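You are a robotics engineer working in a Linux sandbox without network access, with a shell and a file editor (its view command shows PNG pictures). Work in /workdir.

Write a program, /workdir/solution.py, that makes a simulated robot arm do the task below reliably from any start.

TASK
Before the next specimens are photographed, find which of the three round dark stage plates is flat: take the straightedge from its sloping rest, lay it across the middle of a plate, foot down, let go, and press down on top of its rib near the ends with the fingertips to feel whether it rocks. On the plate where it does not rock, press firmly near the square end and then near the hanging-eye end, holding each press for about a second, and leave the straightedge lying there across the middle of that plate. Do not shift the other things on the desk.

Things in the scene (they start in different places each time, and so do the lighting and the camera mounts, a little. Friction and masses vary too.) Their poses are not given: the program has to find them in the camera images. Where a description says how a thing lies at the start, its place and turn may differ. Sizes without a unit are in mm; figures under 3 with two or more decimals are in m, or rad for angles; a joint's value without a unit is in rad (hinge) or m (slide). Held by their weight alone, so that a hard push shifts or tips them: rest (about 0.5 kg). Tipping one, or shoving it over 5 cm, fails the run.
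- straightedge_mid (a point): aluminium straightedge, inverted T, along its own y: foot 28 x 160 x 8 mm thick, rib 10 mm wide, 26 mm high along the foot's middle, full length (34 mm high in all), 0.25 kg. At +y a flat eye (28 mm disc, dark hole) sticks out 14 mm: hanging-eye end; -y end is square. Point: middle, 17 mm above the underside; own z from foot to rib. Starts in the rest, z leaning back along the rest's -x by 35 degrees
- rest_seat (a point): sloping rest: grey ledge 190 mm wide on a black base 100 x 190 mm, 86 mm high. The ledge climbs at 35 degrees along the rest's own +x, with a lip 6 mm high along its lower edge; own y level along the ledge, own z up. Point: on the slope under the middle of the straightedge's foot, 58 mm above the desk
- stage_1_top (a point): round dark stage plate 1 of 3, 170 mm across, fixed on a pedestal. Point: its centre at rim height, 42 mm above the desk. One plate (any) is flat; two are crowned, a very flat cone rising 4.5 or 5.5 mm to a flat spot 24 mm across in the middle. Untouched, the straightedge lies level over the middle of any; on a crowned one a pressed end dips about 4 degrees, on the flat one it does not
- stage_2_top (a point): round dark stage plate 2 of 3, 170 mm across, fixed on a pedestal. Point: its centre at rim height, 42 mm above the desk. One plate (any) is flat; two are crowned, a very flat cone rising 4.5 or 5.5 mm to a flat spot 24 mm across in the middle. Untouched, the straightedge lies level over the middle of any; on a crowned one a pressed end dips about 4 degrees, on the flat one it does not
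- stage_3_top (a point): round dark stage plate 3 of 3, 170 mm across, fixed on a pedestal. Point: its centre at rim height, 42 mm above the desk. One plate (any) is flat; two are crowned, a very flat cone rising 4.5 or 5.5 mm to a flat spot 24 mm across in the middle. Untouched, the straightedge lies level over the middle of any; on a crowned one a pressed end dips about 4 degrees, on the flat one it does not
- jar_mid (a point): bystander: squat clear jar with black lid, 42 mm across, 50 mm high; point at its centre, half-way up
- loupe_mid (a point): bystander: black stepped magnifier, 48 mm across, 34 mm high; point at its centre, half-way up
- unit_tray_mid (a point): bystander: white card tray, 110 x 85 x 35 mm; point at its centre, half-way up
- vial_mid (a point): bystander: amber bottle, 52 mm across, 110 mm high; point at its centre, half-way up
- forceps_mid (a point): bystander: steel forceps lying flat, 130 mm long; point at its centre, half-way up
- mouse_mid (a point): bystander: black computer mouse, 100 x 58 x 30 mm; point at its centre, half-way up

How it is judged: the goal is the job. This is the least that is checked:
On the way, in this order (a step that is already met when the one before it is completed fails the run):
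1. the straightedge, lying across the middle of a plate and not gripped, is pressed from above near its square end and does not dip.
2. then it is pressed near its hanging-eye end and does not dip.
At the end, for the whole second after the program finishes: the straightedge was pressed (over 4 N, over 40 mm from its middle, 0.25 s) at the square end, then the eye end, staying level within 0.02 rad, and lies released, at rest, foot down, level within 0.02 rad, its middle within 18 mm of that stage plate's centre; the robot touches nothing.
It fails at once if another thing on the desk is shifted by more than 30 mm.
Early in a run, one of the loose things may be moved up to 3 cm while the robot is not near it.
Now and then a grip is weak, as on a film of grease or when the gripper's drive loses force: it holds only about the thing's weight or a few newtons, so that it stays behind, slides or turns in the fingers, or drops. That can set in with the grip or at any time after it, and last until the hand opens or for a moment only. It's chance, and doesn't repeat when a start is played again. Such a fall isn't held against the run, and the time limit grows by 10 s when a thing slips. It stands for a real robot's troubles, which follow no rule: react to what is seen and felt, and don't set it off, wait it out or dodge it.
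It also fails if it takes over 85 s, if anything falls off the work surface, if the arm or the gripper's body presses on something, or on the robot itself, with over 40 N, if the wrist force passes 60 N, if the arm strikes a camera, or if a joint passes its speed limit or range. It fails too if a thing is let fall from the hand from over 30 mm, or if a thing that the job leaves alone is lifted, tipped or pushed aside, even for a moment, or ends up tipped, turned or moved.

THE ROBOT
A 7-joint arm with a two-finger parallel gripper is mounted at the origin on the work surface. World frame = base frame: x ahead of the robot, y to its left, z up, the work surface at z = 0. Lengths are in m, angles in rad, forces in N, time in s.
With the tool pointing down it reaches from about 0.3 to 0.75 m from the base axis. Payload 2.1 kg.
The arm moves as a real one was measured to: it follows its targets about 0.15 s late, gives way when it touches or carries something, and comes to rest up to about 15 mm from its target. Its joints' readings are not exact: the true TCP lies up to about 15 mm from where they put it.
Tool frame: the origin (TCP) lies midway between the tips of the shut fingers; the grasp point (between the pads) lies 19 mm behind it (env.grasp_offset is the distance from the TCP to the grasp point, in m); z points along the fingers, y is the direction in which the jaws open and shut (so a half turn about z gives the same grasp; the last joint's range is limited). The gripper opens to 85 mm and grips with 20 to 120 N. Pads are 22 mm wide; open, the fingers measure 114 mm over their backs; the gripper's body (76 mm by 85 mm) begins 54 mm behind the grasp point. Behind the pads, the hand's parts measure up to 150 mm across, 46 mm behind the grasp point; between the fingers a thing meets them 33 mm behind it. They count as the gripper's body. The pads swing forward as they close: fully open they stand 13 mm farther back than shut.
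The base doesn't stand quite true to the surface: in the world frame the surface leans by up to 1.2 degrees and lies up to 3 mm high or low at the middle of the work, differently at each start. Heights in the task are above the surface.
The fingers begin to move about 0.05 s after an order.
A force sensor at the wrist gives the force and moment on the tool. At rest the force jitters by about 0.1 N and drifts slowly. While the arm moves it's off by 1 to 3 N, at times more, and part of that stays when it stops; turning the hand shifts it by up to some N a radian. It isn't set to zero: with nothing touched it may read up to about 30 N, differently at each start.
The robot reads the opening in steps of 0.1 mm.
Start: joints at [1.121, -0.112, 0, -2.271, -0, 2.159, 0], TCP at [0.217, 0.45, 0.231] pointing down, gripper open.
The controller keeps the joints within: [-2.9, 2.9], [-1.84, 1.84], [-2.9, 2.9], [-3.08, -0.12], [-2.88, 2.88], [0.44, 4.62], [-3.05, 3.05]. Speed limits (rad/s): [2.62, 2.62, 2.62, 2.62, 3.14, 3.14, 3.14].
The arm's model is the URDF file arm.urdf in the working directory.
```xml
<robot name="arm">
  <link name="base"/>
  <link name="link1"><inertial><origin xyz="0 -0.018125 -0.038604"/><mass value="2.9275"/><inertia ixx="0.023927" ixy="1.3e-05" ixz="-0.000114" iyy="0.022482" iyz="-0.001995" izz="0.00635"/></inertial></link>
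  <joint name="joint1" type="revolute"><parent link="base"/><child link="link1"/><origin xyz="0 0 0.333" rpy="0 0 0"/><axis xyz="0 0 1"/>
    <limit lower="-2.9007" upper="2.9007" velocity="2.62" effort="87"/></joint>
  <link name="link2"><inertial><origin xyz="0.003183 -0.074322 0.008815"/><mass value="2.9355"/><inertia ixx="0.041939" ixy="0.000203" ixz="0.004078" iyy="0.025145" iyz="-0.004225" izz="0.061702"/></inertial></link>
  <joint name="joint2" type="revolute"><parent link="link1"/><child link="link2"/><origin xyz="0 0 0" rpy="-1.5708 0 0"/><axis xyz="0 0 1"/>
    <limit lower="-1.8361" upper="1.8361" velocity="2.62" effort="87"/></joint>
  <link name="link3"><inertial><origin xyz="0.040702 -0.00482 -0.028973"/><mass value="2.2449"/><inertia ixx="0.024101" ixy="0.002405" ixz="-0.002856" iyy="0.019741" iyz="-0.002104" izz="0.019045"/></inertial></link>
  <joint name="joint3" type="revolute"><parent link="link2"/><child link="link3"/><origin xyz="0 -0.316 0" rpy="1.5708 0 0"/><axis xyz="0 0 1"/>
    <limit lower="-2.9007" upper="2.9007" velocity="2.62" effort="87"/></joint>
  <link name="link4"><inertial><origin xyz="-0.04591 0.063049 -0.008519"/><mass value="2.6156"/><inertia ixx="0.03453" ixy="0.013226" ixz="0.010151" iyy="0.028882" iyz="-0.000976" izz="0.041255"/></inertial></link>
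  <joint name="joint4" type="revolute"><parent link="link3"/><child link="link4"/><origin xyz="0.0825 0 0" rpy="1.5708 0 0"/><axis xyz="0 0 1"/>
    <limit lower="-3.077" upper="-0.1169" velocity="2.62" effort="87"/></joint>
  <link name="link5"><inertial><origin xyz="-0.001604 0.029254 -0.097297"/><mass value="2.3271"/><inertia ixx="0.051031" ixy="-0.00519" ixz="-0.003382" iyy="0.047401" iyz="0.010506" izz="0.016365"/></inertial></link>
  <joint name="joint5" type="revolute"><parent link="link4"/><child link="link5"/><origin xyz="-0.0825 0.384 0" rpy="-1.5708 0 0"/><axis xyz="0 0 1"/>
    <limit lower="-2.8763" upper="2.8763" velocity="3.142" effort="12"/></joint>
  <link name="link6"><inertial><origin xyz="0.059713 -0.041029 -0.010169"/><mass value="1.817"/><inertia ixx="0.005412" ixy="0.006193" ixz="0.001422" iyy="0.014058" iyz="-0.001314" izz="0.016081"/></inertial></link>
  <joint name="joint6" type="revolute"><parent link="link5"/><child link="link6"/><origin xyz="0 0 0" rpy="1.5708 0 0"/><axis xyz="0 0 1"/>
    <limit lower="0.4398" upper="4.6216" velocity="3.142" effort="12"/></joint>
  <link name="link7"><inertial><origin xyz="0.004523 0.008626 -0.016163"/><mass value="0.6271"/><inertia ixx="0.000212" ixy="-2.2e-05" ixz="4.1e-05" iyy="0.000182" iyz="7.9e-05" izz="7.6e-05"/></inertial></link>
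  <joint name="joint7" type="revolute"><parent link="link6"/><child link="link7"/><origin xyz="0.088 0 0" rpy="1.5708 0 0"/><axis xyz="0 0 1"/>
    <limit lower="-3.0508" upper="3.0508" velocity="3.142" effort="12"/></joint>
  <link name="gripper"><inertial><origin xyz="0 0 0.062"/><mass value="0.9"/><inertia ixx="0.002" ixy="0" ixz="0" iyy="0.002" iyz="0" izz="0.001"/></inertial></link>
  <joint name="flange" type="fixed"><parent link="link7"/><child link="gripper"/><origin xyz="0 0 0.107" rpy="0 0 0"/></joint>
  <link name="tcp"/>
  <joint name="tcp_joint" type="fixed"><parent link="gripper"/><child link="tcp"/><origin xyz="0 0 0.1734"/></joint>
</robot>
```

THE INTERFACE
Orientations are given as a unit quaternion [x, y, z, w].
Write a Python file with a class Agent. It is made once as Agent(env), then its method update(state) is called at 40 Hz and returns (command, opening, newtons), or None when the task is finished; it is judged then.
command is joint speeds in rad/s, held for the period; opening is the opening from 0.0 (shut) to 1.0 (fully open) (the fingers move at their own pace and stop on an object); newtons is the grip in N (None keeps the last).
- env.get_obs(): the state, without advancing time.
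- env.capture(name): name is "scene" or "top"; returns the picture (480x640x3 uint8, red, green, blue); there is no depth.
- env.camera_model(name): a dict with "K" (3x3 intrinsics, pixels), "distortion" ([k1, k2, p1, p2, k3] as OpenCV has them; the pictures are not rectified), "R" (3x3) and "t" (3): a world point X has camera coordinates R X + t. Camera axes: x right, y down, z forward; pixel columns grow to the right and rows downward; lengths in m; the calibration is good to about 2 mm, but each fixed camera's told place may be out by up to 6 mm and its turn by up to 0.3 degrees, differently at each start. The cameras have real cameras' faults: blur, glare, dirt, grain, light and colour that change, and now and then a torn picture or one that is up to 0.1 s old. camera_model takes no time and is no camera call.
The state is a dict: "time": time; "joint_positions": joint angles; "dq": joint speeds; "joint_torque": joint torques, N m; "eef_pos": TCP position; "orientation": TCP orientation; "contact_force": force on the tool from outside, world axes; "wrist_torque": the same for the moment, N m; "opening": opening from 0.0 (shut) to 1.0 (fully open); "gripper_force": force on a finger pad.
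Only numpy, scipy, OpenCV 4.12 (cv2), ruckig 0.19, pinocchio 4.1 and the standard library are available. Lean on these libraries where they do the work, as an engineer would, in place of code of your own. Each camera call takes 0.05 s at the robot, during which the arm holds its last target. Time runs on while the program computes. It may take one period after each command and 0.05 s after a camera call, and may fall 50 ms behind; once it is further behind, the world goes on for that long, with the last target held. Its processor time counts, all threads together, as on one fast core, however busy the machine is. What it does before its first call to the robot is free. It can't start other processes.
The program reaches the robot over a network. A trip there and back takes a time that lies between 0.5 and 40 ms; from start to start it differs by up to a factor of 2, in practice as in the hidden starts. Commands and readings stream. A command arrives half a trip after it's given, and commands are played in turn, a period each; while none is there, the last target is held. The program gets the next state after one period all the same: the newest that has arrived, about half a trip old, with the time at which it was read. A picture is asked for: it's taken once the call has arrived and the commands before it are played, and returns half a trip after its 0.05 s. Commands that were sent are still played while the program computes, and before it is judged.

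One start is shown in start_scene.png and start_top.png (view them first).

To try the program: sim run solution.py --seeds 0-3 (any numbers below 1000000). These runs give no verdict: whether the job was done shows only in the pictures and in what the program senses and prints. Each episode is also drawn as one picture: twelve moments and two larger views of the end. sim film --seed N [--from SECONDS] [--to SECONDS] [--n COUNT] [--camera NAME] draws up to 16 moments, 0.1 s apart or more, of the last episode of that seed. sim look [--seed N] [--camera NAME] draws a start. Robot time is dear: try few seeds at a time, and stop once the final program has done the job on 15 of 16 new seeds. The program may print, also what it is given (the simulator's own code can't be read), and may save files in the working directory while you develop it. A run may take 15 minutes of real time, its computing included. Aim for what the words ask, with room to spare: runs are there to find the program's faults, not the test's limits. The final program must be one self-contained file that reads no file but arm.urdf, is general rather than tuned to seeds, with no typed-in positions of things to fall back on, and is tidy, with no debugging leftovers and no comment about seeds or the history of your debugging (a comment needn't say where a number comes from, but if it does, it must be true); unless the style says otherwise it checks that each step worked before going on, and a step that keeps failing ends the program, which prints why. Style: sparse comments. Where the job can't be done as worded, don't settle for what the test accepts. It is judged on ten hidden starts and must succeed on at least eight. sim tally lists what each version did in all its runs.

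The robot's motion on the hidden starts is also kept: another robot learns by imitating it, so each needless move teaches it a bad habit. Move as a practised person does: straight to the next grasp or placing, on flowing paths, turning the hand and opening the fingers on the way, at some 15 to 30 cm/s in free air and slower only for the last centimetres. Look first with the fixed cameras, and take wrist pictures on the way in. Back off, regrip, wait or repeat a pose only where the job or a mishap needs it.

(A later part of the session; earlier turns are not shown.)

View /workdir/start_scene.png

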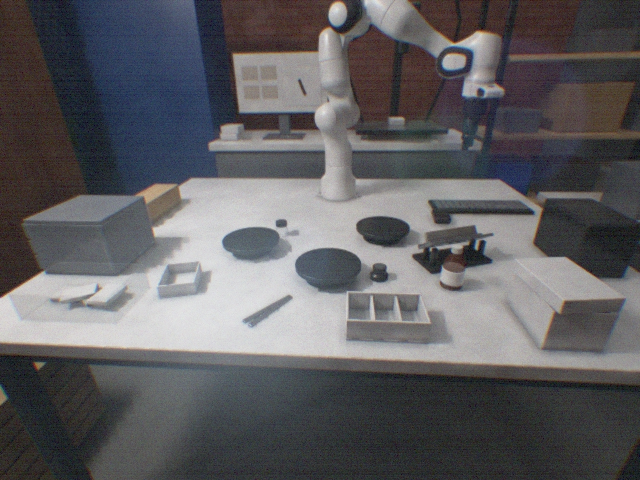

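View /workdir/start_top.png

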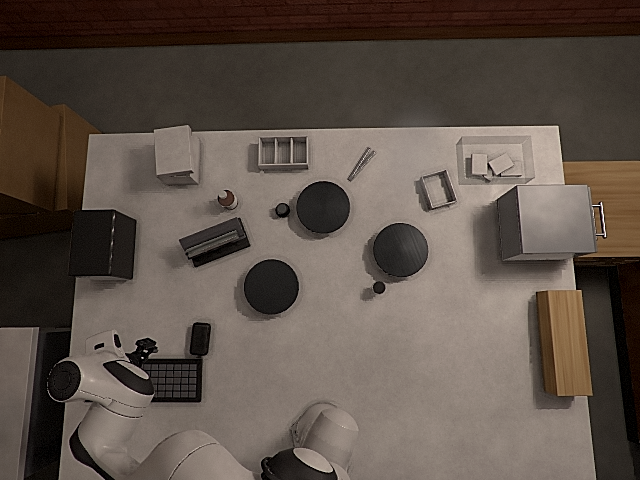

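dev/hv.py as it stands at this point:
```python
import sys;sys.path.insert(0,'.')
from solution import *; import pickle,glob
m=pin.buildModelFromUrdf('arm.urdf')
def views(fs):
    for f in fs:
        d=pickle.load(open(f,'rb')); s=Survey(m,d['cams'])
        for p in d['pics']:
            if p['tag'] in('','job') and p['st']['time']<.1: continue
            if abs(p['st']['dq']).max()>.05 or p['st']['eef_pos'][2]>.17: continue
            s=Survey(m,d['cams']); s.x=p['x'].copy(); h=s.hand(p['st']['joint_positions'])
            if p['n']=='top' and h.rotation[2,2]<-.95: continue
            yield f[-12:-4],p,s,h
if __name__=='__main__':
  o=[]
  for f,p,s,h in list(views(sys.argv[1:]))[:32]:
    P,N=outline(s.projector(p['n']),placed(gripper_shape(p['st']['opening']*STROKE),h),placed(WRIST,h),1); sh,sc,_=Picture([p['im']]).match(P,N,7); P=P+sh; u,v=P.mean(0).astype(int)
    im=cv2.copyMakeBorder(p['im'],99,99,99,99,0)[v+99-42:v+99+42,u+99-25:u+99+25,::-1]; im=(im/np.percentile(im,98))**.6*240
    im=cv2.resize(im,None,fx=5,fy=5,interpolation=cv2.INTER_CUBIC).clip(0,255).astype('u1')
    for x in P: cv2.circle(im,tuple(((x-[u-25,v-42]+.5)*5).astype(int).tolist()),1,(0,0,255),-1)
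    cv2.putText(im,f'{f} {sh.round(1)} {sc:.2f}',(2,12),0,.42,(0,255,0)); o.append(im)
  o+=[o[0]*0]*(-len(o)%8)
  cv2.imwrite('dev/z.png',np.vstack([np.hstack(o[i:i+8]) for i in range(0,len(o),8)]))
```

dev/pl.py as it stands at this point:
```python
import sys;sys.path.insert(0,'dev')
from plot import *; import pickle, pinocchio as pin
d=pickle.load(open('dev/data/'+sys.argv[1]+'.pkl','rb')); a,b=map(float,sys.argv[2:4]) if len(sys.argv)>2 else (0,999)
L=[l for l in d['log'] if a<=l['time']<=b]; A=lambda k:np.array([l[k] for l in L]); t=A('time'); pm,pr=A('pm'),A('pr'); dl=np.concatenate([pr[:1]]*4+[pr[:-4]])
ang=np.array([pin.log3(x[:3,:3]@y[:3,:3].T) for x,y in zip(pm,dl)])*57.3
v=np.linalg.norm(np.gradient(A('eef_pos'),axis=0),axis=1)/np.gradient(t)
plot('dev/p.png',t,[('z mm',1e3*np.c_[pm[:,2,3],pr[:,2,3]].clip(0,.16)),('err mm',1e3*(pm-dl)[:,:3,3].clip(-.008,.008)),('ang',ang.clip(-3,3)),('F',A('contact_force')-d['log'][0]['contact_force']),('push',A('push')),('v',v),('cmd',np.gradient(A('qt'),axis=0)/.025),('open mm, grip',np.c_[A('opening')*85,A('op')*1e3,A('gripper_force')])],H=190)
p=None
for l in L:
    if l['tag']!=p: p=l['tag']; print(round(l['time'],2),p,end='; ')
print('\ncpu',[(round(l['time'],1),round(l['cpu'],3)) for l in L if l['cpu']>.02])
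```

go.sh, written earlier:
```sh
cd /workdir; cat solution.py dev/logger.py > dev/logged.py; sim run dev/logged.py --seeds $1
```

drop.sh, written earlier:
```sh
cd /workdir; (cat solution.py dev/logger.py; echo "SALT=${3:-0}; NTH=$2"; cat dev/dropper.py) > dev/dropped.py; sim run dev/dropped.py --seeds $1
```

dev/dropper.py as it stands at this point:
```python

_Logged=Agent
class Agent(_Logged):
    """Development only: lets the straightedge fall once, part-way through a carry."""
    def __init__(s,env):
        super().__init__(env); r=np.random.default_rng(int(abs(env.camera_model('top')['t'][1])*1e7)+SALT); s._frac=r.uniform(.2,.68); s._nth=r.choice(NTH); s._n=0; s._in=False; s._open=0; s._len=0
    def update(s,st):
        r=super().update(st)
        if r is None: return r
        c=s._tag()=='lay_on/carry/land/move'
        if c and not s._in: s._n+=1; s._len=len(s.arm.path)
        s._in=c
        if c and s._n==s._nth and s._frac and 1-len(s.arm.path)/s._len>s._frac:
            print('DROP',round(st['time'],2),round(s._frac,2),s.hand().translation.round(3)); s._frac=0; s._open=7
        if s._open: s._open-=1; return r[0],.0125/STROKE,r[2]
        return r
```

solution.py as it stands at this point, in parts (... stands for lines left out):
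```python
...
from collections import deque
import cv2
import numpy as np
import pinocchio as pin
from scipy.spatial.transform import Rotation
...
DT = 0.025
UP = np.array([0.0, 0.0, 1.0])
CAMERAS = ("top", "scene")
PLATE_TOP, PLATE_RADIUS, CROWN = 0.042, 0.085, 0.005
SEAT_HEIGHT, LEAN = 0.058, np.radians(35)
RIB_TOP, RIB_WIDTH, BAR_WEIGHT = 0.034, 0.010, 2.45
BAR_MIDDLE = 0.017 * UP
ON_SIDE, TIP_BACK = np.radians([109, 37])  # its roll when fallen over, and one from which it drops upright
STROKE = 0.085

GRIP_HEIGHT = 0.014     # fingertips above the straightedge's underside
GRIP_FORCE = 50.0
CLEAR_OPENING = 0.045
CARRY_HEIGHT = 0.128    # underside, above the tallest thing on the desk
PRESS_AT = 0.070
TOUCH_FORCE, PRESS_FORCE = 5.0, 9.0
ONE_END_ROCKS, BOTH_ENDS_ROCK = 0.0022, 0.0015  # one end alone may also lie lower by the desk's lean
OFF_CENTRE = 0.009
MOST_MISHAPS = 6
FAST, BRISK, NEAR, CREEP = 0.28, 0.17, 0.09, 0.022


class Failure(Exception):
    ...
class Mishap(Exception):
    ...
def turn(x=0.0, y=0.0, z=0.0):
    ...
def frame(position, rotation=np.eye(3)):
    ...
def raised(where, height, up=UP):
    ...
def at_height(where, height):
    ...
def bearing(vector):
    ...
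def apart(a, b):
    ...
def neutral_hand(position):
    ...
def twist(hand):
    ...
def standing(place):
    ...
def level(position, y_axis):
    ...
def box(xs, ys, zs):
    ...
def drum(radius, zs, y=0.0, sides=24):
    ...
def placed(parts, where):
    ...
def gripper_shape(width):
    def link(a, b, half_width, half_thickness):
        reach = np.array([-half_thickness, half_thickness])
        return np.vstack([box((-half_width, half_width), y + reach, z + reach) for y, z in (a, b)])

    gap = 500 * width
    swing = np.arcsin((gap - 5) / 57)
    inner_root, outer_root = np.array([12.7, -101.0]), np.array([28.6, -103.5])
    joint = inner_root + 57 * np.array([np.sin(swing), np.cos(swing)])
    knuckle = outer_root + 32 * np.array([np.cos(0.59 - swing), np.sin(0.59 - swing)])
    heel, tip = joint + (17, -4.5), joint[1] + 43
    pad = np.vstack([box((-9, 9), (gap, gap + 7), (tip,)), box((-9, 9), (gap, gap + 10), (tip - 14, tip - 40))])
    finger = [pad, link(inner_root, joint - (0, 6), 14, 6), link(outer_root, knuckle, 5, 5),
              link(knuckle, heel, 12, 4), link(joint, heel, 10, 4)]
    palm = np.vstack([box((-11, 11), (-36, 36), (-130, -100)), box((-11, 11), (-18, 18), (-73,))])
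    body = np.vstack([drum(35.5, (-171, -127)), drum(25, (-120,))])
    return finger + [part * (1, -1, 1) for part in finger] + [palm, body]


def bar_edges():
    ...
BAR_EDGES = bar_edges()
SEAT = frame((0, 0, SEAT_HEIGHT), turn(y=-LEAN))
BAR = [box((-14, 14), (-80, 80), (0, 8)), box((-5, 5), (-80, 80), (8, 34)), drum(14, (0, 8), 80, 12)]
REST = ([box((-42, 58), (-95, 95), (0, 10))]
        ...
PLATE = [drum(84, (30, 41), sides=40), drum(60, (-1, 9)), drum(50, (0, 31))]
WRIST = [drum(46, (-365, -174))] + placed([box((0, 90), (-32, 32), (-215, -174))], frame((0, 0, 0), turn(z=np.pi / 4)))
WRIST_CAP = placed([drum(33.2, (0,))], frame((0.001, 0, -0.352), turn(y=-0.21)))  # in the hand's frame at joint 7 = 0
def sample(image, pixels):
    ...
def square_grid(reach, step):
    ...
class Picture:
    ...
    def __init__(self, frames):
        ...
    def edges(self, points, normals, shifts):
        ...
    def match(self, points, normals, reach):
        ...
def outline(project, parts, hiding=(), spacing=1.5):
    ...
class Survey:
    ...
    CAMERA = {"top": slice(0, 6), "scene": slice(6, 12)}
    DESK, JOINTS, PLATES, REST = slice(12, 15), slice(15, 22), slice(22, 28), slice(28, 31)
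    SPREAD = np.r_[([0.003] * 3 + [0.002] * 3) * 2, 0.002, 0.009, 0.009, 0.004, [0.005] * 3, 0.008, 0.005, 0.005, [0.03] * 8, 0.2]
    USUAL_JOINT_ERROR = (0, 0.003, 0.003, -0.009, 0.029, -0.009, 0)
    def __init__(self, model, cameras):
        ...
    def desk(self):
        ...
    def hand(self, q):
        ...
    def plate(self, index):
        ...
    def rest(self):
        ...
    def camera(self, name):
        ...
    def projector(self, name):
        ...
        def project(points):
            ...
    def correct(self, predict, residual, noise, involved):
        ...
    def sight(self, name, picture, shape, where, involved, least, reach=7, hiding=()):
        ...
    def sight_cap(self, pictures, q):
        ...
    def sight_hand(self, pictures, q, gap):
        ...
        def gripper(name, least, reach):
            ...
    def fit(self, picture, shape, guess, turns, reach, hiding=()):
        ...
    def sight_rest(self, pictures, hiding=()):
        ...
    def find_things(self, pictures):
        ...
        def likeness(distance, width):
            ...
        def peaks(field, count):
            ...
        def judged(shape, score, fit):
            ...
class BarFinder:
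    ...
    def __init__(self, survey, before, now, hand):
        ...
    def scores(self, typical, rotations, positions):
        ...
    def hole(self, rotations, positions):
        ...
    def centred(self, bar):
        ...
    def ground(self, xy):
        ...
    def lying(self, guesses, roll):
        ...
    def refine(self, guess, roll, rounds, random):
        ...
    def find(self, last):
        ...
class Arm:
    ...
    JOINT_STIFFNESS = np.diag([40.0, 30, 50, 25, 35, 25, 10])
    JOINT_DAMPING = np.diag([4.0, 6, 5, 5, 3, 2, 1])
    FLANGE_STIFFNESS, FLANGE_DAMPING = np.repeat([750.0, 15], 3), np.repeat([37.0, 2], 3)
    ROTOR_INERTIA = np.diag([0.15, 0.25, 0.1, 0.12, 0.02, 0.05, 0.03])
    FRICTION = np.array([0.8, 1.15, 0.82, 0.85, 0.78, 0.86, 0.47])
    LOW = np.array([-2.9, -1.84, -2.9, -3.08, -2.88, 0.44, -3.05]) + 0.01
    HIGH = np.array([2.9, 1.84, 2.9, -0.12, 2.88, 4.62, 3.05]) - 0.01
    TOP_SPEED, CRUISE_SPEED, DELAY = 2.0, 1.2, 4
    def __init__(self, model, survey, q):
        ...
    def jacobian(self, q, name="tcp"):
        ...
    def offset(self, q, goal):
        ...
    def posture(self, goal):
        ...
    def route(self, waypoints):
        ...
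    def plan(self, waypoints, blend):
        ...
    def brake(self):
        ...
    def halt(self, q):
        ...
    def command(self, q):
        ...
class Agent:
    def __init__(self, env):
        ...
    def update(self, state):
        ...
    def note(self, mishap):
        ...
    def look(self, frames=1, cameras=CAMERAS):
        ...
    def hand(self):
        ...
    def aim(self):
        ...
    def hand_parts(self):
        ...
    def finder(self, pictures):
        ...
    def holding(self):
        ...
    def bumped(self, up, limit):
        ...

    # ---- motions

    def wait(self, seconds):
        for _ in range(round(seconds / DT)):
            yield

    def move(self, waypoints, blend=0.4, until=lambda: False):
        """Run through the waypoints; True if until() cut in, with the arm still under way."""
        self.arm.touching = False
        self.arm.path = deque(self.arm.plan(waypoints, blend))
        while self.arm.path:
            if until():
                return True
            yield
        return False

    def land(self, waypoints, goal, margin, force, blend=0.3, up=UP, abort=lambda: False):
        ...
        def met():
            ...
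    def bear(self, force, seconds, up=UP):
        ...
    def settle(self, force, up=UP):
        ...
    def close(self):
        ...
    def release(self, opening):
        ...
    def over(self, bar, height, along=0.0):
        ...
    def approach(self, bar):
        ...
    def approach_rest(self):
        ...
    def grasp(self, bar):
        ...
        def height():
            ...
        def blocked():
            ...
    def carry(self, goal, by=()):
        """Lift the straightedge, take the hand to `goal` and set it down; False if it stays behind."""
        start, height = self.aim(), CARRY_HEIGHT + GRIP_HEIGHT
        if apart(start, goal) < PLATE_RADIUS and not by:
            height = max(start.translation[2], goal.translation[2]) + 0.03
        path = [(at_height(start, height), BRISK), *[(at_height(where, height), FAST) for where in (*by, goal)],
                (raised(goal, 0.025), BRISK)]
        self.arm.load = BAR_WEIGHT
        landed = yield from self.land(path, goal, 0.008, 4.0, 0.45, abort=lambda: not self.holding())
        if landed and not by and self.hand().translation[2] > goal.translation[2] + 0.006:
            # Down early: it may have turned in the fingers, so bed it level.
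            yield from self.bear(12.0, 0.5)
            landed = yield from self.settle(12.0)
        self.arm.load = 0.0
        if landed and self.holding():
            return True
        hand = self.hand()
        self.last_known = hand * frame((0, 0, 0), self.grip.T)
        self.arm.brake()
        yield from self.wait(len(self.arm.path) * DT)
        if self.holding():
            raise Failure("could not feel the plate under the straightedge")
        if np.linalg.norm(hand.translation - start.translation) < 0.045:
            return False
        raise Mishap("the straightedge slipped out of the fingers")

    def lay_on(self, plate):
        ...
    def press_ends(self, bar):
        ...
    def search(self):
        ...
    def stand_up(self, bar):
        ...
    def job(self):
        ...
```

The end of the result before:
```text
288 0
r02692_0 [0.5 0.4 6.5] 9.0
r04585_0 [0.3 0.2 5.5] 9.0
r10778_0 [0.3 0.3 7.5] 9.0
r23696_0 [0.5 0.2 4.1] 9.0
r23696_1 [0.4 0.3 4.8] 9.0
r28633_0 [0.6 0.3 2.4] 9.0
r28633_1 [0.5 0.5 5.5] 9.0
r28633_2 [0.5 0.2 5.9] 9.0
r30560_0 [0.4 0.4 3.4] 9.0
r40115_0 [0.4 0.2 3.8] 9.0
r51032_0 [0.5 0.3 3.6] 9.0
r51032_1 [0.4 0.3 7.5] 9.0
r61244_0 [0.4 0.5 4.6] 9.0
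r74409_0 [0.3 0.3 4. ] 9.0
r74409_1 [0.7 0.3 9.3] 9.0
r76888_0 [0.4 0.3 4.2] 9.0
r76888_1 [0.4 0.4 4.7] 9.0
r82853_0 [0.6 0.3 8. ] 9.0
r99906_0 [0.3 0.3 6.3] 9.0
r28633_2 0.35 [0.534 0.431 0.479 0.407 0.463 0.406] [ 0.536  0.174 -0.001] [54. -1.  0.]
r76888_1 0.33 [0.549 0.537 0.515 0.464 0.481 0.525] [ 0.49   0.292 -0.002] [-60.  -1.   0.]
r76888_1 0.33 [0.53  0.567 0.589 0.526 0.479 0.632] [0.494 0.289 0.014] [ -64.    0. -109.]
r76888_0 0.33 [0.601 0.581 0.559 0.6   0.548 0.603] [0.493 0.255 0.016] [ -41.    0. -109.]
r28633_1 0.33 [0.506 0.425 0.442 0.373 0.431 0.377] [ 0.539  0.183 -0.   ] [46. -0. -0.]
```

```bash
cd /workdir; bash dev/go.sh 100-107 | grep -v "printed"
```

```text
seed 100: ran (17.13 s, 0.17 s of it while the program computed)
  peaks (forces smoothed over 0.04 s; joint_speed as a share of its limit): {'wrist_N': 9.22, 'joint_speed': 0.39}
       along 0 offset [ 1.4 -1.3 42. ]
    The plate at (0.54, -0.05) is flat: dip 0.1 mm.
       along 0 offset [ 1.4 -1.3 44.9]
    log r80491_0.pkl
seed 101: ran (35.73 s, 0.23 s of it while the program computed)
  peaks (forces smoothed over 0.04 s; joint_speed as a share of its limit): {'wrist_N': 10.75, 'joint_speed': 0.43}
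       along 2 offset [ 0.4  3.3 42. ]
    The plate at (0.51, 0.15) is crowned: dip 3.6 mm.
       along 8 offset [-1.5  7.9 42. ]
    The plate at (0.40, -0.24) is crowned: dip 2.3 mm.
    Mishap: the straightedge stayed behind
       along -4 offset [ 1.6 -2.8 42. ]
    The plate at (0.67, -0.22) is flat: dip 0.2 mm.
       along 0 offset [ 1.6 -2.8 46. ]
    log r30326_0.pkl
seed 102: ran (35.92 s, 0.25 s of it while the program computed)
  peaks (forces smoothed over 0.04 s; joint_speed as a share of its limit): {'wrist_N': 11.33, 'joint_speed': 0.43}
       along 2 offset [ 1.6  0.3 42. ]
    The plate at (0.43, -0.06) is crowned: dip 2.9 mm.
       along 0 offset [-0.3 -0.4 42. ]
    The plate at (0.64, -0.18) is crowned: dip 3.8 mm.
       along -2 offset [ 0.8 -2.  42. ]
    The plate at (0.48, 0.25) is flat: dip 0.1 mm.
       along 0 offset [ 0.8 -2.  43.7]
    log r40223_0.pkl
seed 103: ran (33.12 s, 0.23 s of it while the program computed)
  peaks (forces smoothed over 0.04 s; joint_speed as a share of its limit): {'wrist_N': 9.12, 'joint_speed': 0.4}
       along 2 offset [ 1.4  3.8 42. ]
    The plate at (0.48, 0.10) is crowned: dip 4.0 mm.
       along 4 offset [ 1.6  3.5 42. ]
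    The plate at (0.35, -0.25) is crowned: dip 2.8 mm.
       along -2 offset [-0.3 -1.8 42. ]
    The plate at (0.68, -0.21) is flat: dip 0.1 mm.
       along -2 offset [-0.2 -3.8 44.8]
    log r17595_0.pkl
seed 104: ran (16.32 s, 0.21 s of it while the program computed)
  peaks (forces smoothed over 0.04 s; joint_speed as a share of its limit): {'wrist_N': 9.13, 'joint_speed': 0.39}
       along 4 offset [ 1.5  3.9 42. ]
    The plate at (0.47, 0.03) is flat: dip 0.1 mm.
       along 0 offset [ 1.5  3.9 45. ]
    log r36805_0.pkl
seed 105: ran (20.13 s, 0.22 s of it while the program computed)
  peaks (forces smoothed over 0.04 s; joint_speed as a share of its limit): {'wrist_N': 9.32, 'joint_speed': 0.39}
       cap/top [-0.4 -3.6] 0.92 
       hand/top [-0.  -0.4] 0.20 REJECTED
       along -2 offset [ 0.7 -1.6 42. ]
    The plate at (0.58, -0.08) is flat: dip 0.1 mm.
       along 2 offset [ 1.3  0.4 43.3]
    log r19240_0.pkl
seed 106: ran (17.12 s, 0.22 s of it while the program computed)
  peaks (forces smoothed over 0.04 s; joint_speed as a share of its limit): {'wrist_N': 9.52, 'joint_speed': 0.39}
       along 2 offset [ 2.6  3.1 42. ]
    The plate at (0.42, 0.06) is flat: dip 0.1 mm.
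       along 2 offset [ 2.7  5.1 43. ]
    log r94518_0.pkl
seed 107: ran (25.27 s, 0.21 s of it while the program computed)
  peaks (forces smoothed over 0.04 s; joint_speed as a share of its limit): {'wrist_N': 9.47, 'joint_speed': 0.39}
       cap/top [ 3.4 -1.4] 0.95 
       along -2 offset [ 0.7 -1.5 42. ]
    The plate at (0.54, -0.03) is crowned: dip 4.3 mm.
       along -2 offset [ 0.7 -2.7 42. ]
    The plate at (0.57, -0.29) is flat: dip 0.1 mm.
       along 0 offset [ 0.7 -2.7 44. ]
    log r94427_0.pkl
seed 100 drawn, picture: /workdir/pics/film_76_100.png
seed 101 drawn, picture: /workdir/pics/film_76_101.png
seed 102 drawn, picture: /workdir/pics/film_76_102.png
seed 103 drawn, picture: /workdir/pics/film_76_103.png
seed 104 drawn, picture: /workdir/pics/film_76_104.png
seed 105 drawn, picture: /workdir/pics/film_76_105.png
seed 106 drawn, picture: /workdir/pics/film_76_106.png
seed 107 drawn, picture: /workdir/pics/film_76_107.png
8 run
```

```bash
cd /workdir; cat > dev/qa.py <<'E'
import sys;sys.path[:0]=['.','dev']
from hv import *; import os
np.set_printoptions(suppress=True,linewidth=220,precision=1)
fs=sorted(glob.glob('dev/data/r*.pkl'),key=os.path.getmtime)[-int(sys.argv[1]):]; ims=[]
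for f in fs:
    d=pickle.load(open(f,'rb')); L=d['log']; s=Survey(m,d['cams']); s.x=L[-1]['x']; T=[l['tag'] for l in L]; t=np.array([l['time'] for l in L]); F=np.array([l['contact_force'] for l in L])
    H=lambda i:s.hand(L[i]['joint_positions']); st=lambda k:[i for i in range(1,len(T)) if T[i]==k and T[i-1]!=k]; en=lambda k:[i for i in range(1,len(T)) if T[i]!=k and T[i-1]==k]
    a,b=st('grasp/close')[0]+5,en('grasp/close')[0]; pull=H(a).actInv(H(b).translation)*1e3
    rel=st('lay_on/release/wait')[0]; tch=[i for i in en('press_ends/land/settle/bear') if i>rel][0]; grip=34-1e3*(H(tch).translation[2]-H(rel).translation[2])
    o=[]
    for i in st('press_ends/bear')[-2:]:
        j=max(k for k in st('press_ends/land/settle/bear') if k<i); z=np.median(F[j-16:j-5],0); g=F[j-4:i+60]-z; on=g[:,2]>4
        o+=[on.sum()*.025,g[on,2].mean(),np.hypot(*g[on,:2].T).max(),1e3*(H(i).translation-H(rel if len(st('lay_on/release/wait'))==1 else st('lay_on/release/wait')[-1]).translation)@H(i).rotation[:,1]]
    P={n:Picture([p['im'] for p in d['pics'] if p['n']==n][-1:]) for n in CAMERAS}
    sh=[P[n].match(*outline(s.projector(n),placed(REST[:-3],s.rest())),3)[0] for n in CAMERAS]
    print(f[-12:-4],'pull',pull,'tip height %.1f'%grip,'press(s,N,side,lat)',np.array(o),'rest px',np.ravel(sh))
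    u,v=s.projector('scene')(H(-1).translation*[1,1,.5]).astype(int); im=d['pics'][-1]['im'][v-40:v+40,u-50:u+50,::-1]; im=(im/np.percentile(im,98))**.7*240; ims.append(cv2.resize(im,None,fx=5,fy=5,interpolation=cv2.INTER_CUBIC).clip(0,255).astype('u1'))
ims+=[ims[0]*0]*(-len(ims)%4); cv2.imwrite('dev/z.png',np.vstack([np.hstack(ims[i:i+4]) for i in range(0,len(ims),4)]))
E
python3 dev/qa.py 8; python3 dev/pl.py r30326_0 3 27; OMP_NUM_THREADS=1 python3 dev/ba.py | grep -v "^r[0-9]"
```

View /workdir/dev/p.png

View /workdir/dev/z.png

```text
r80491_0 pull [ 0.3 -0.5  0.1] tip height 12.1 press(s,N,side,lat) [1.3 8.3 1.5 0.7 1.4 8.4 4.4 1. ] rest px [-0.  -0.2  0.2 -0. ]
r40223_0 pull [ 1.3 -1.3 -0.2] tip height 11.4 press(s,N,side,lat) [ 1.3  8.5  3.8 -0.6  1.4  8.6  2.1 -0.6] rest px [-0.  -0.2 -0.   0.4]
r17595_0 pull [ 0.2 -0.5  0.2] tip height 11.3 press(s,N,side,lat) [ 1.2  8.4  1.3 -1.4  1.3  7.9  0.6  0.4] rest px [-0.  -0.8 -0.2  0.2]
r36805_0 pull [ 1.1  1.5 -0.2] tip height 11.4 press(s,N,side,lat) [1.3 8.3 2.4 0.5 1.3 8.1 1.5 0.1] rest px [-0.  -0.2 -0.4  0.2]
r30326_0 pull [0.2 0.1 0. ] tip height 12.3 press(s,N,side,lat) [ 1.3  8.6  2.  -0.8  1.3  8.1  1.6  0.4] rest px [ 0.2 -0.  -0.4 -0. ]
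r94518_0 pull [ 0.2 -0.2  0.2] tip height 11.9 press(s,N,side,lat) [1.3 9.1 2.4 1.6 1.3 8.7 3.1 0.9] rest px [ 0.2 -0.4 -0.2  0.2]
r19240_0 pull [0.5 0.6 0.2] tip height 12.0 press(s,N,side,lat) [ 1.4  8.4  3.2 -0.4  1.4  8.2  2.3 -0. ] rest px [-0.  -0.4 -0.2  0.2]
r94427_0 pull [ 0.6 -0.6  0. ] tip height 10.7 press(s,N,side,lat) [ 1.4  8.8  2.1 -0.3  1.4  7.9  3.7  0.3] rest px [ 0.2 -0.2 -0.  -0. ]
3.01 grasp/move; 3.86 grasp/close; 4.23 lay_on/carry/land/move; 7.11 lay_on/carry/land/settle/bear; 7.26 lay_on/release/wait; 7.36 lay_on/move; 7.91 lay_on/wait; 8.01 press_ends/wait; 8.28 press_ends/land/move; 8.78 press_ends/land/settle/bear; 8.93 press_ends/land/move; 10.3 press_ends/land/settle/bear; 10.5 grasp/move; 11.88 grasp/close; 12.25 lay_on/carry/land/move; 15.45 lay_on/carry/land/settle/bear; 15.6 lay_on/release/wait; 15.7 lay_on/move; 16.25 lay_on/wait; 16.35 press_ends/wait; 16.62 press_ends/land/move; 17.17 press_ends/land/settle/bear; 17.32 press_ends/land/move; 18.64 press_ends/land/settle/bear; 18.82 press_ends/bear; 19.82 grasp/move; 21.17 grasp/close; 21.54 lay_on/carry/land/move; 22.02 lay_on/carry/wait; 22.24 grasp/move; 23.19 grasp/close; 23.57 lay_on/carry/land/move; 26.37 lay_on/carry/land/settle/bear; 26.52 lay_on/release/wait; 26.62 lay_on/move; 
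cpu [(8.0, 0.031), (16.4, 0.034)]
{'capx': -0.5, 'capy': -0.1, 'capz': 0.1, 'handz': -0.7, 'platez': -1.4, 'restx': 0.5, 'restz': -0.8} [0.3 0.2 0.4 0.4 0.5 0.8 0.6]
platet 81 [-0.0, 0.01] [0.12, 0.06] [0.4 0.2]
plates 81 [-0.01, -0.0] [0.15, 0.14] [0.5 0.5]
capt 117 [-0.0, 0.01] [0.12, 0.13] [0.4 0.5]
restt 27 [0.04, 0.02] [0.14, 0.08] [0.3 0.2]
rests 27 [0.04, 0.01] [0.14, 0.17] [0.3 0.5]
handt 29 [-0.04, -0.1] [0.23, 0.43] [0.5 1.9]
hands 91 [-0.02, -0.03] [0.17, 0.3] [0.4 1.1]
touch 33 [0.08, 0.0] [0.37, 0.0] [0.7 0. ]
depth 14 [-0.35, 0.0] [1.75, 0.0] [5.4 0. ]
rms [ 2.5  2.2  2.1  1.   1.1  1.   1.9  2.5  2.2  1.3  1.2  1.3  1.5  8.9  8.3  0.9  3.6  3.   8.8 30.1 10.   0. ]
```

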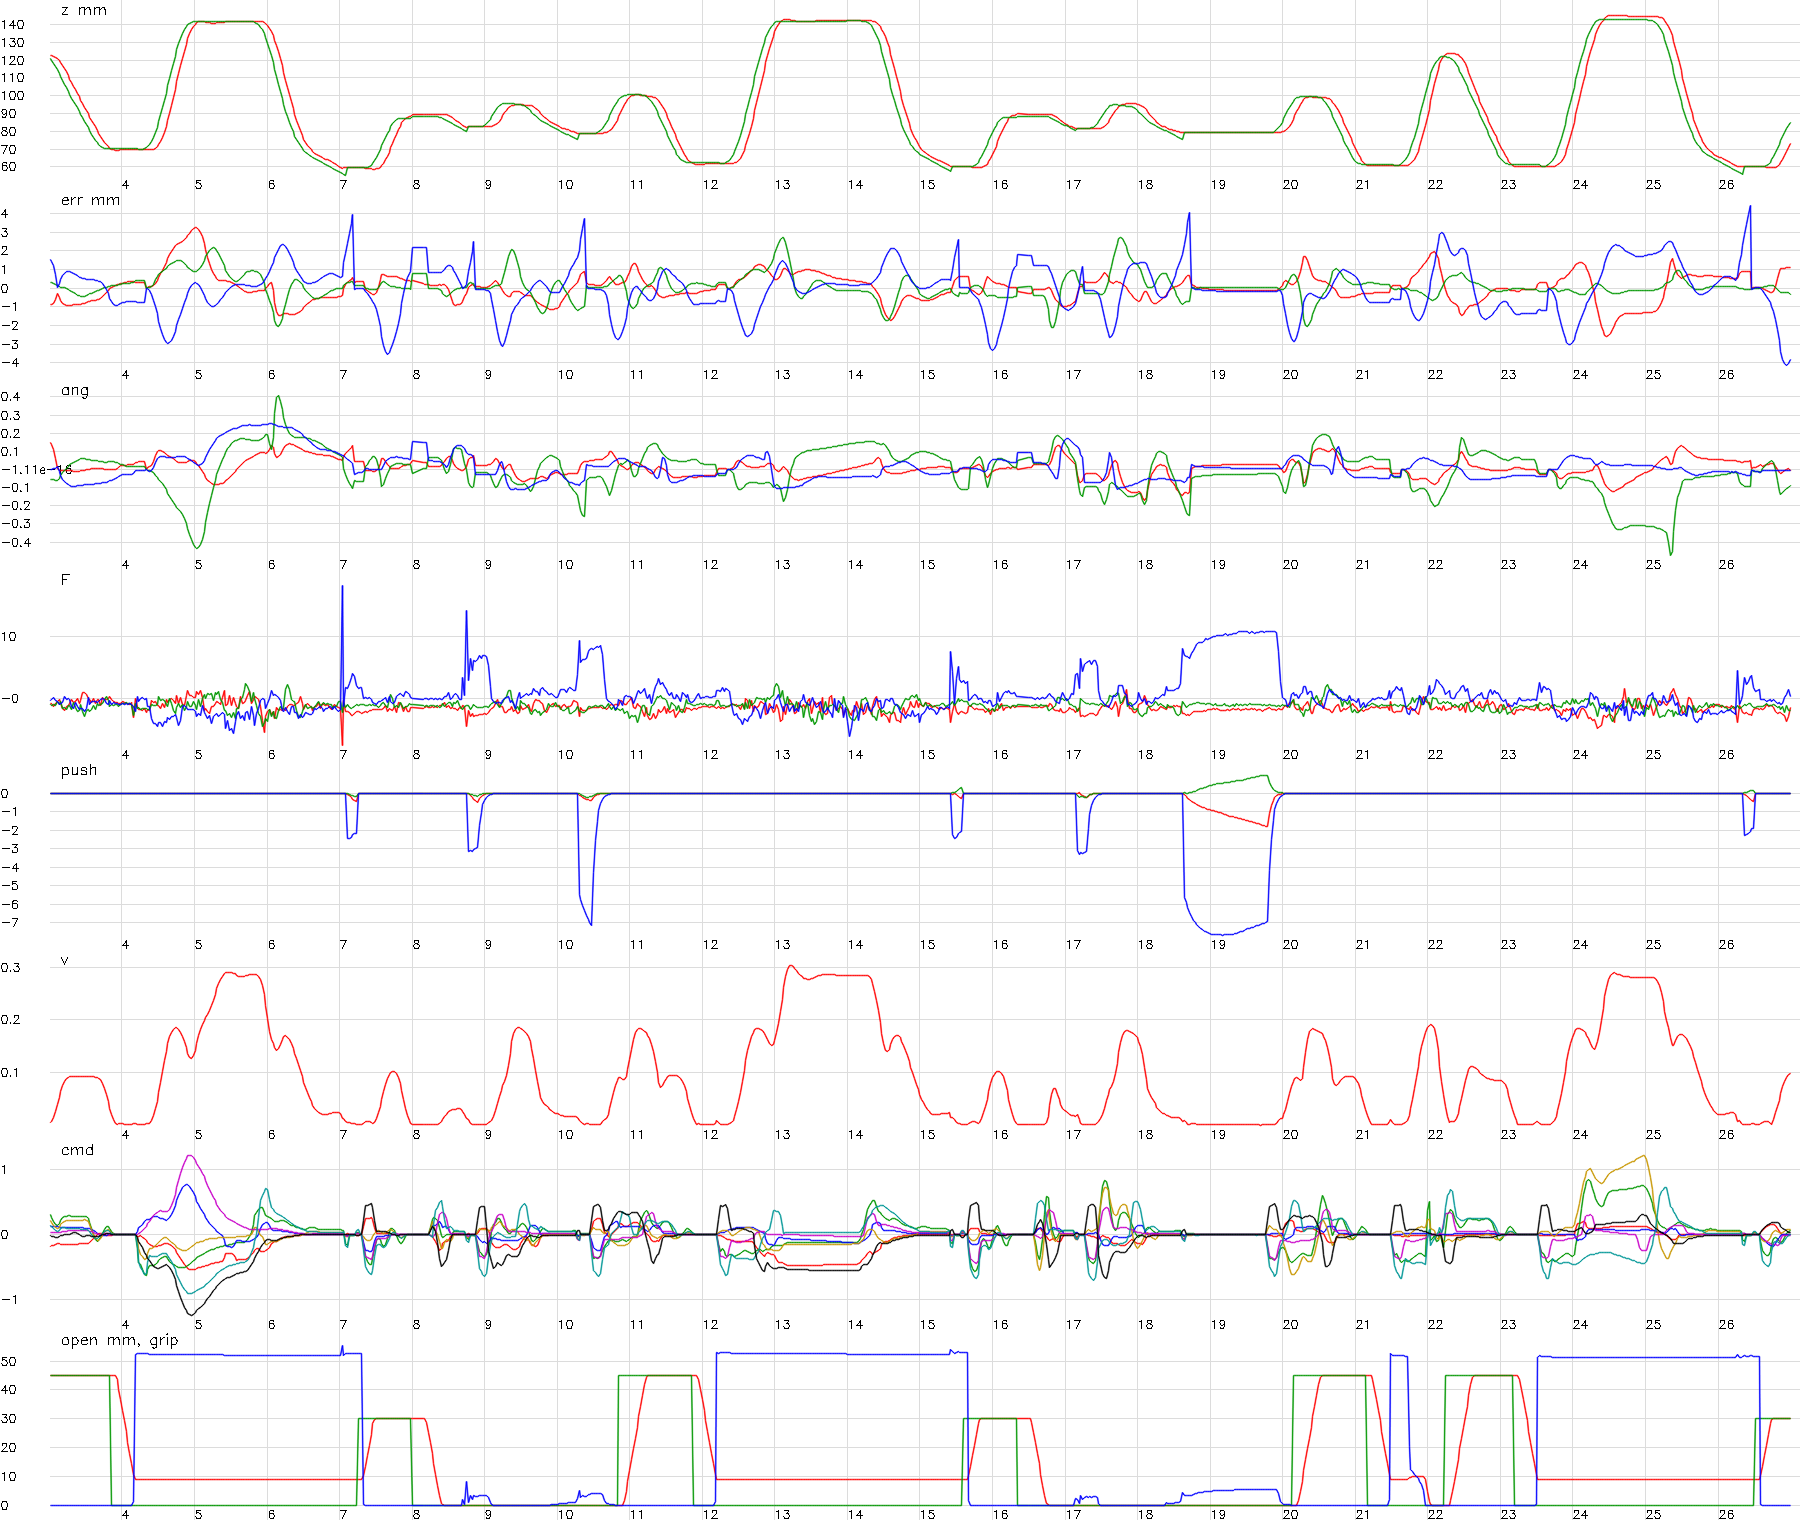

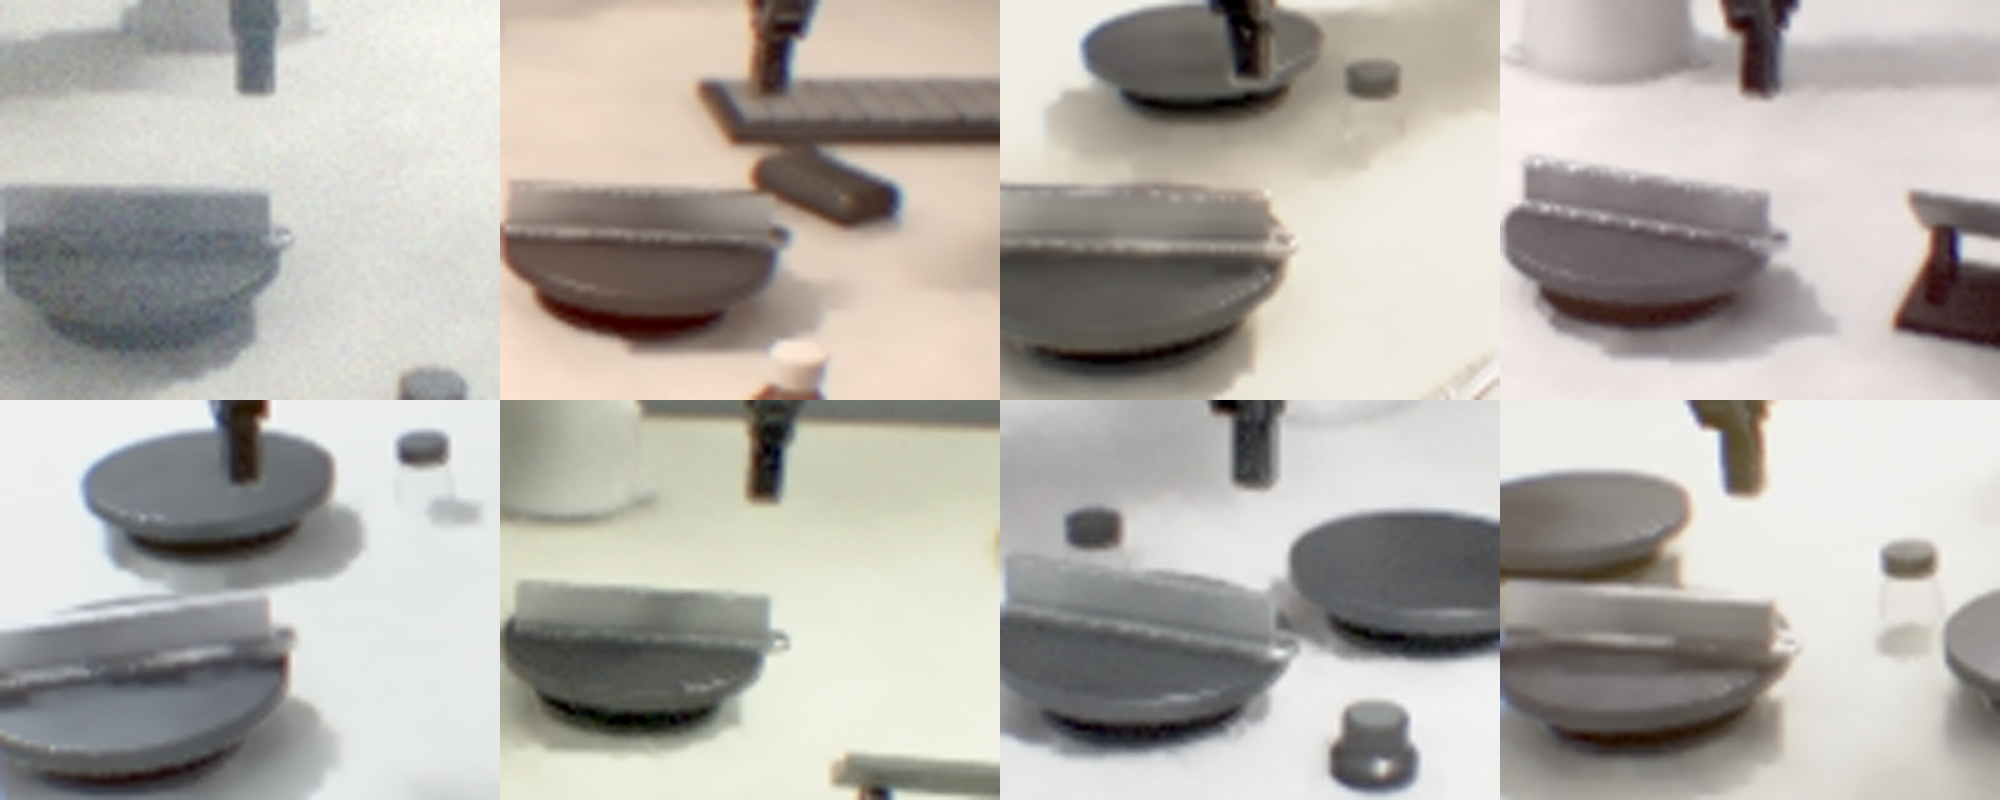

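```bash
cd /workdir; python3 - <<'E'
s=open('solution.py').read()
def rep(a,b):
    global s
    assert a in s,a; s=s.replace(a,b)
rep('np.array([12.7, -101.0]), np.array([28.6, -103.5])','np.array([12.7, -103.0]), np.array([28.6, -105.5])')
rep('(-130, -100)), box((-11, 11), (-18, 18), (-73,))','(-132, -102)), box((-11, 11), (-18, 18), (-75,))')
rep('drum(35.5, (-171, -127)), drum(25, (-120,))','drum(35.5, (-173, -129)), drum(25, (-122,))')
rep('0.0022, 0.0015','0.0018, 0.0014')
rep('''            yield from self.bear(12.0, 0.5)
            landed = yield from self.settle(12.0)
''','''            yield from self.move([(raised(goal, -0.03), 2 * CREEP)], 0.2,
                                 lambda: (self.forces[-1] - self.unloaded)[2] > 20, touching=True)
            self.arm.halt(self.q)
            yield from self.bear(4.0, 0.3)
''')
rep('until=lambda: False):\n        """Run','until=lambda: False, touching=False):\n        """Run')
rep('''        self.arm.touching = False
        self.arm.path''','''        self.arm.touching = touching
        self.arm.path''')
open('solution.py','w').write(s)
E
cat > dev/turner.py <<'E'

_Logged=Agent
class Agent(_Logged):
    """Development only: makes the first grip askew about the jaw axis."""
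    _first=True
    def grasp(s,bar):
        if s._first: s._first=False; bar=bar*frame((0,0,.016),turn(x=np.random.default_rng().choice([-.35,.35])))*frame((0,0,-.014))
        yield from super().grasp(bar)
E
cat solution.py dev/logger.py dev/turner.py > dev/turned.py; sim run dev/turned.py --seeds 104-105 | grep -v printed
sed -i 's/r.uniform(.2,.68)/r.uniform(*FRAC)/' dev/dropper.py; sed -i 's/echo "SALT=${3:-0}; NTH=$2"/echo "SALT=0; NTH=$2; FRAC=$3"/' dev/drop.sh
bash dev/drop.sh 104-106 "[1]" "(.03,.17)" | grep -v printed;  bash dev/drop.sh 101-103 "[2]" "(.2,.55)" | grep -v printed
```

```text
seed 104: ran (21.6 s, 0.17 s of it while the program computed)
  peaks (forces smoothed over 0.04 s; joint_speed as a share of its limit): {'wrist_N': 22.84, 'joint_speed': 0.4}
       along 8 offset [ 4.4  8.4 42. ]
    Mishap: the straightedge lies off the plate's middle
       along 0 offset [ 2.   8.5 42. ]
    The plate at (0.47, 0.03) is flat: dip 0.1 mm.
       along 0 offset [ 2.   8.5 43. ]
    log r36805_1.pkl
seed 105: ran (20.4 s, 0.18 s of it while the program computed)
  peaks (forces smoothed over 0.04 s; joint_speed as a share of its limit): {'wrist_N': 17.01, 'joint_speed': 0.41}
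       cap/top [-0.4 -3.6] 0.92 
       hand/top [-0.  -0.8] 0.20 REJECTED
       along 4 offset [ 6.4  2.6 42. ]
    The plate at (0.58, -0.08) is flat: dip 0.2 mm.
       along 2 offset [ 6.6  4.6 41.6]
    log r19240_1.pkl
seed 104 drawn, picture: /workdir/pics/film_78_104.png
seed 105 drawn, picture: /workdir/pics/film_78_105.png
2 run
seed 104: ran (22.92 s, 0.51 s of it while the program computed)
  peaks (forces smoothed over 0.04 s; joint_speed as a share of its limit): {'wrist_N': 9.14, 'joint_speed': 0.42}
    DROP 4.48 0.13 [0.498 0.302 0.114]
    Mishap: the straightedge slipped out of the fingers
       found 0.56 [0.417 0.313 0.009] [-11.  -0.   0.]
       along 0 offset [ 0.2 -0.5 42. ]
    The plate at (0.47, 0.03) is flat: dip 0.1 mm.
       along 2 offset [ 0.6  1.5 42.2]
    log r36805_2.pkl
seed 105: ran (54.47 s, 0.79 s of it while the program computed)
  peaks (forces smoothed over 0.04 s; joint_speed as a share of its limit): {'wrist_N': 9.52, 'joint_speed': 0.43}
       cap/top [-0.4 -3.6] 0.92 
       hand/top [-0.  -0.8] 0.20 REJECTED
    DROP 7.41 0.14 [ 0.492 -0.433  0.125]
    Mishap: the straightedge slipped out of the fingers
       found 0.82 [ 0.311 -0.418  0.015] [ -16.    1. -109.]
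       hand/top [ 0.2 -0.4] 0.48 REJECTED
       found 0.89 [0.575 0.34  0.046] [-151.   -1.    0.]
       along 0 offset [ 0.6 -0.2 42. ]
    The plate at (0.54, 0.33) is crowned: dip 3.9 mm.
       along 0 offset [ 0.8  1.1 42. ]
    The plate at (0.46, 0.08) is crowned: dip 3.3 mm.
       along 2 offset [ 1.8 -1.8 42. ]
    The plate at (0.58, -0.08) is flat: dip 0.2 mm.
       along 0 offset [ 1.8 -1.8 42. ]
    log r19240_2.pkl
seed 106: ran (43.89 s, 0.73 s of it while the program computed)
  peaks (forces smoothed over 0.04 s; joint_speed as a share of its limit): {'wrist_N': 11.79, 'joint_speed': 0.4}
    DROP 4.99 0.14 [0.632 0.256 0.106]
    Mishap: the straightedge slipped out of the fingers
       found 0.74 [0.506 0.261 0.015] [ -11.    1. -109.]
       found 0.89 [ 0.641 -0.148  0.046] [166.   0.   0.]
       along -2 offset [ 0.9  1.8 42. ]
    The plate at (0.61, -0.15) is crowned: dip 3.4 mm.
       along 0 offset [ 2.8  1.  42. ]
    The plate at (0.42, 0.06) is flat: dip 0.1 mm.
       along 0 offset [ 2.8  1.  41.8]
    log r94518_1.pkl
seed 104 drawn, picture: /workdir/pics/film_81_104.png
seed 105 drawn, picture: /workdir/pics/film_81_105.png
seed 106 drawn, picture: /workdir/pics/film_81_106.png
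3 run
seed 101: ran (45.19 s, 0.7 s of it while the program computed)
  peaks (forces smoothed over 0.04 s; joint_speed as a share of its limit): {'wrist_N': 9.27, 'joint_speed': 0.46}
       along 2 offset [ 0.1  3.3 42. ]
    The plate at (0.51, 0.14) is crowned: dip 3.6 mm.
    DROP 13.16 0.22 [0.512 0.107 0.143]
    Mishap: the straightedge slipped out of the fingers
       found 0.9 [ 0.479 -0.05   0.016] [  36.   -0. -109.]
       found 0.91 [ 0.7   -0.232  0.042] [162.   0.   0.]
    Mishap: the straightedge stayed behind
       along -2 offset [ 1.4  1.2 42. ]
    The plate at (0.67, -0.22) is flat: dip 0.2 mm.
       along 0 offset [ 1.4  1.2 44. ]
    log r30326_1.pkl
seed 102: ran (38.33 s, 0.24 s of it while the program computed)
  peaks (forces smoothed over 0.04 s; joint_speed as a share of its limit): {'wrist_N': 11.0, 'joint_speed': 0.42}
       along 2 offset [ 1.5  0.5 42. ]
    The plate at (0.43, -0.06) is crowned: dip 3.0 mm.
    Mishap: the straightedge stayed behind
       along 0 offset [-0.2 -0.7 42. ]
    The plate at (0.64, -0.18) is crowned: dip 3.9 mm.
       along -2 offset [ 0.4 -2.1 42. ]
    The plate at (0.48, 0.25) is flat: dip 0.1 mm.
       along 2 offset [ 0.6 -0.1 41.7]
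    log r40223_1.pkl
seed 103: ran (40.5 s, 0.56 s of it while the program computed)
  peaks (forces smoothed over 0.04 s; joint_speed as a share of its limit): {'wrist_N': 9.11, 'joint_speed': 0.4}
       along 4 offset [ 0.8  5.5 42. ]
    The plate at (0.48, 0.10) is crowned: dip 3.8 mm.
    DROP 14.25 0.44 [ 0.403 -0.179  0.142]
    Mishap: the straightedge slipped out of the fingers
       found 0.85 [ 0.337 -0.2    0.046] [-25.  -0.   0.]
       along 2 offset [ 2.   0.5 42. ]
    The plate at (0.35, -0.25) is crowned: dip 3.1 mm.
       along -4 offset [-1.7 -4.4 42. ]
    The plate at (0.68, -0.21) is flat: dip 0.1 mm.
       along 2 offset [-0.8 -2.6 41.8]
    log r17595_1.pkl
seed 101 drawn, picture: /workdir/pics/film_84_101.png
seed 102 drawn, picture: /workdir/pics/film_84_102.png
seed 103 drawn, picture: /workdir/pics/film_84_103.png
3 run
```

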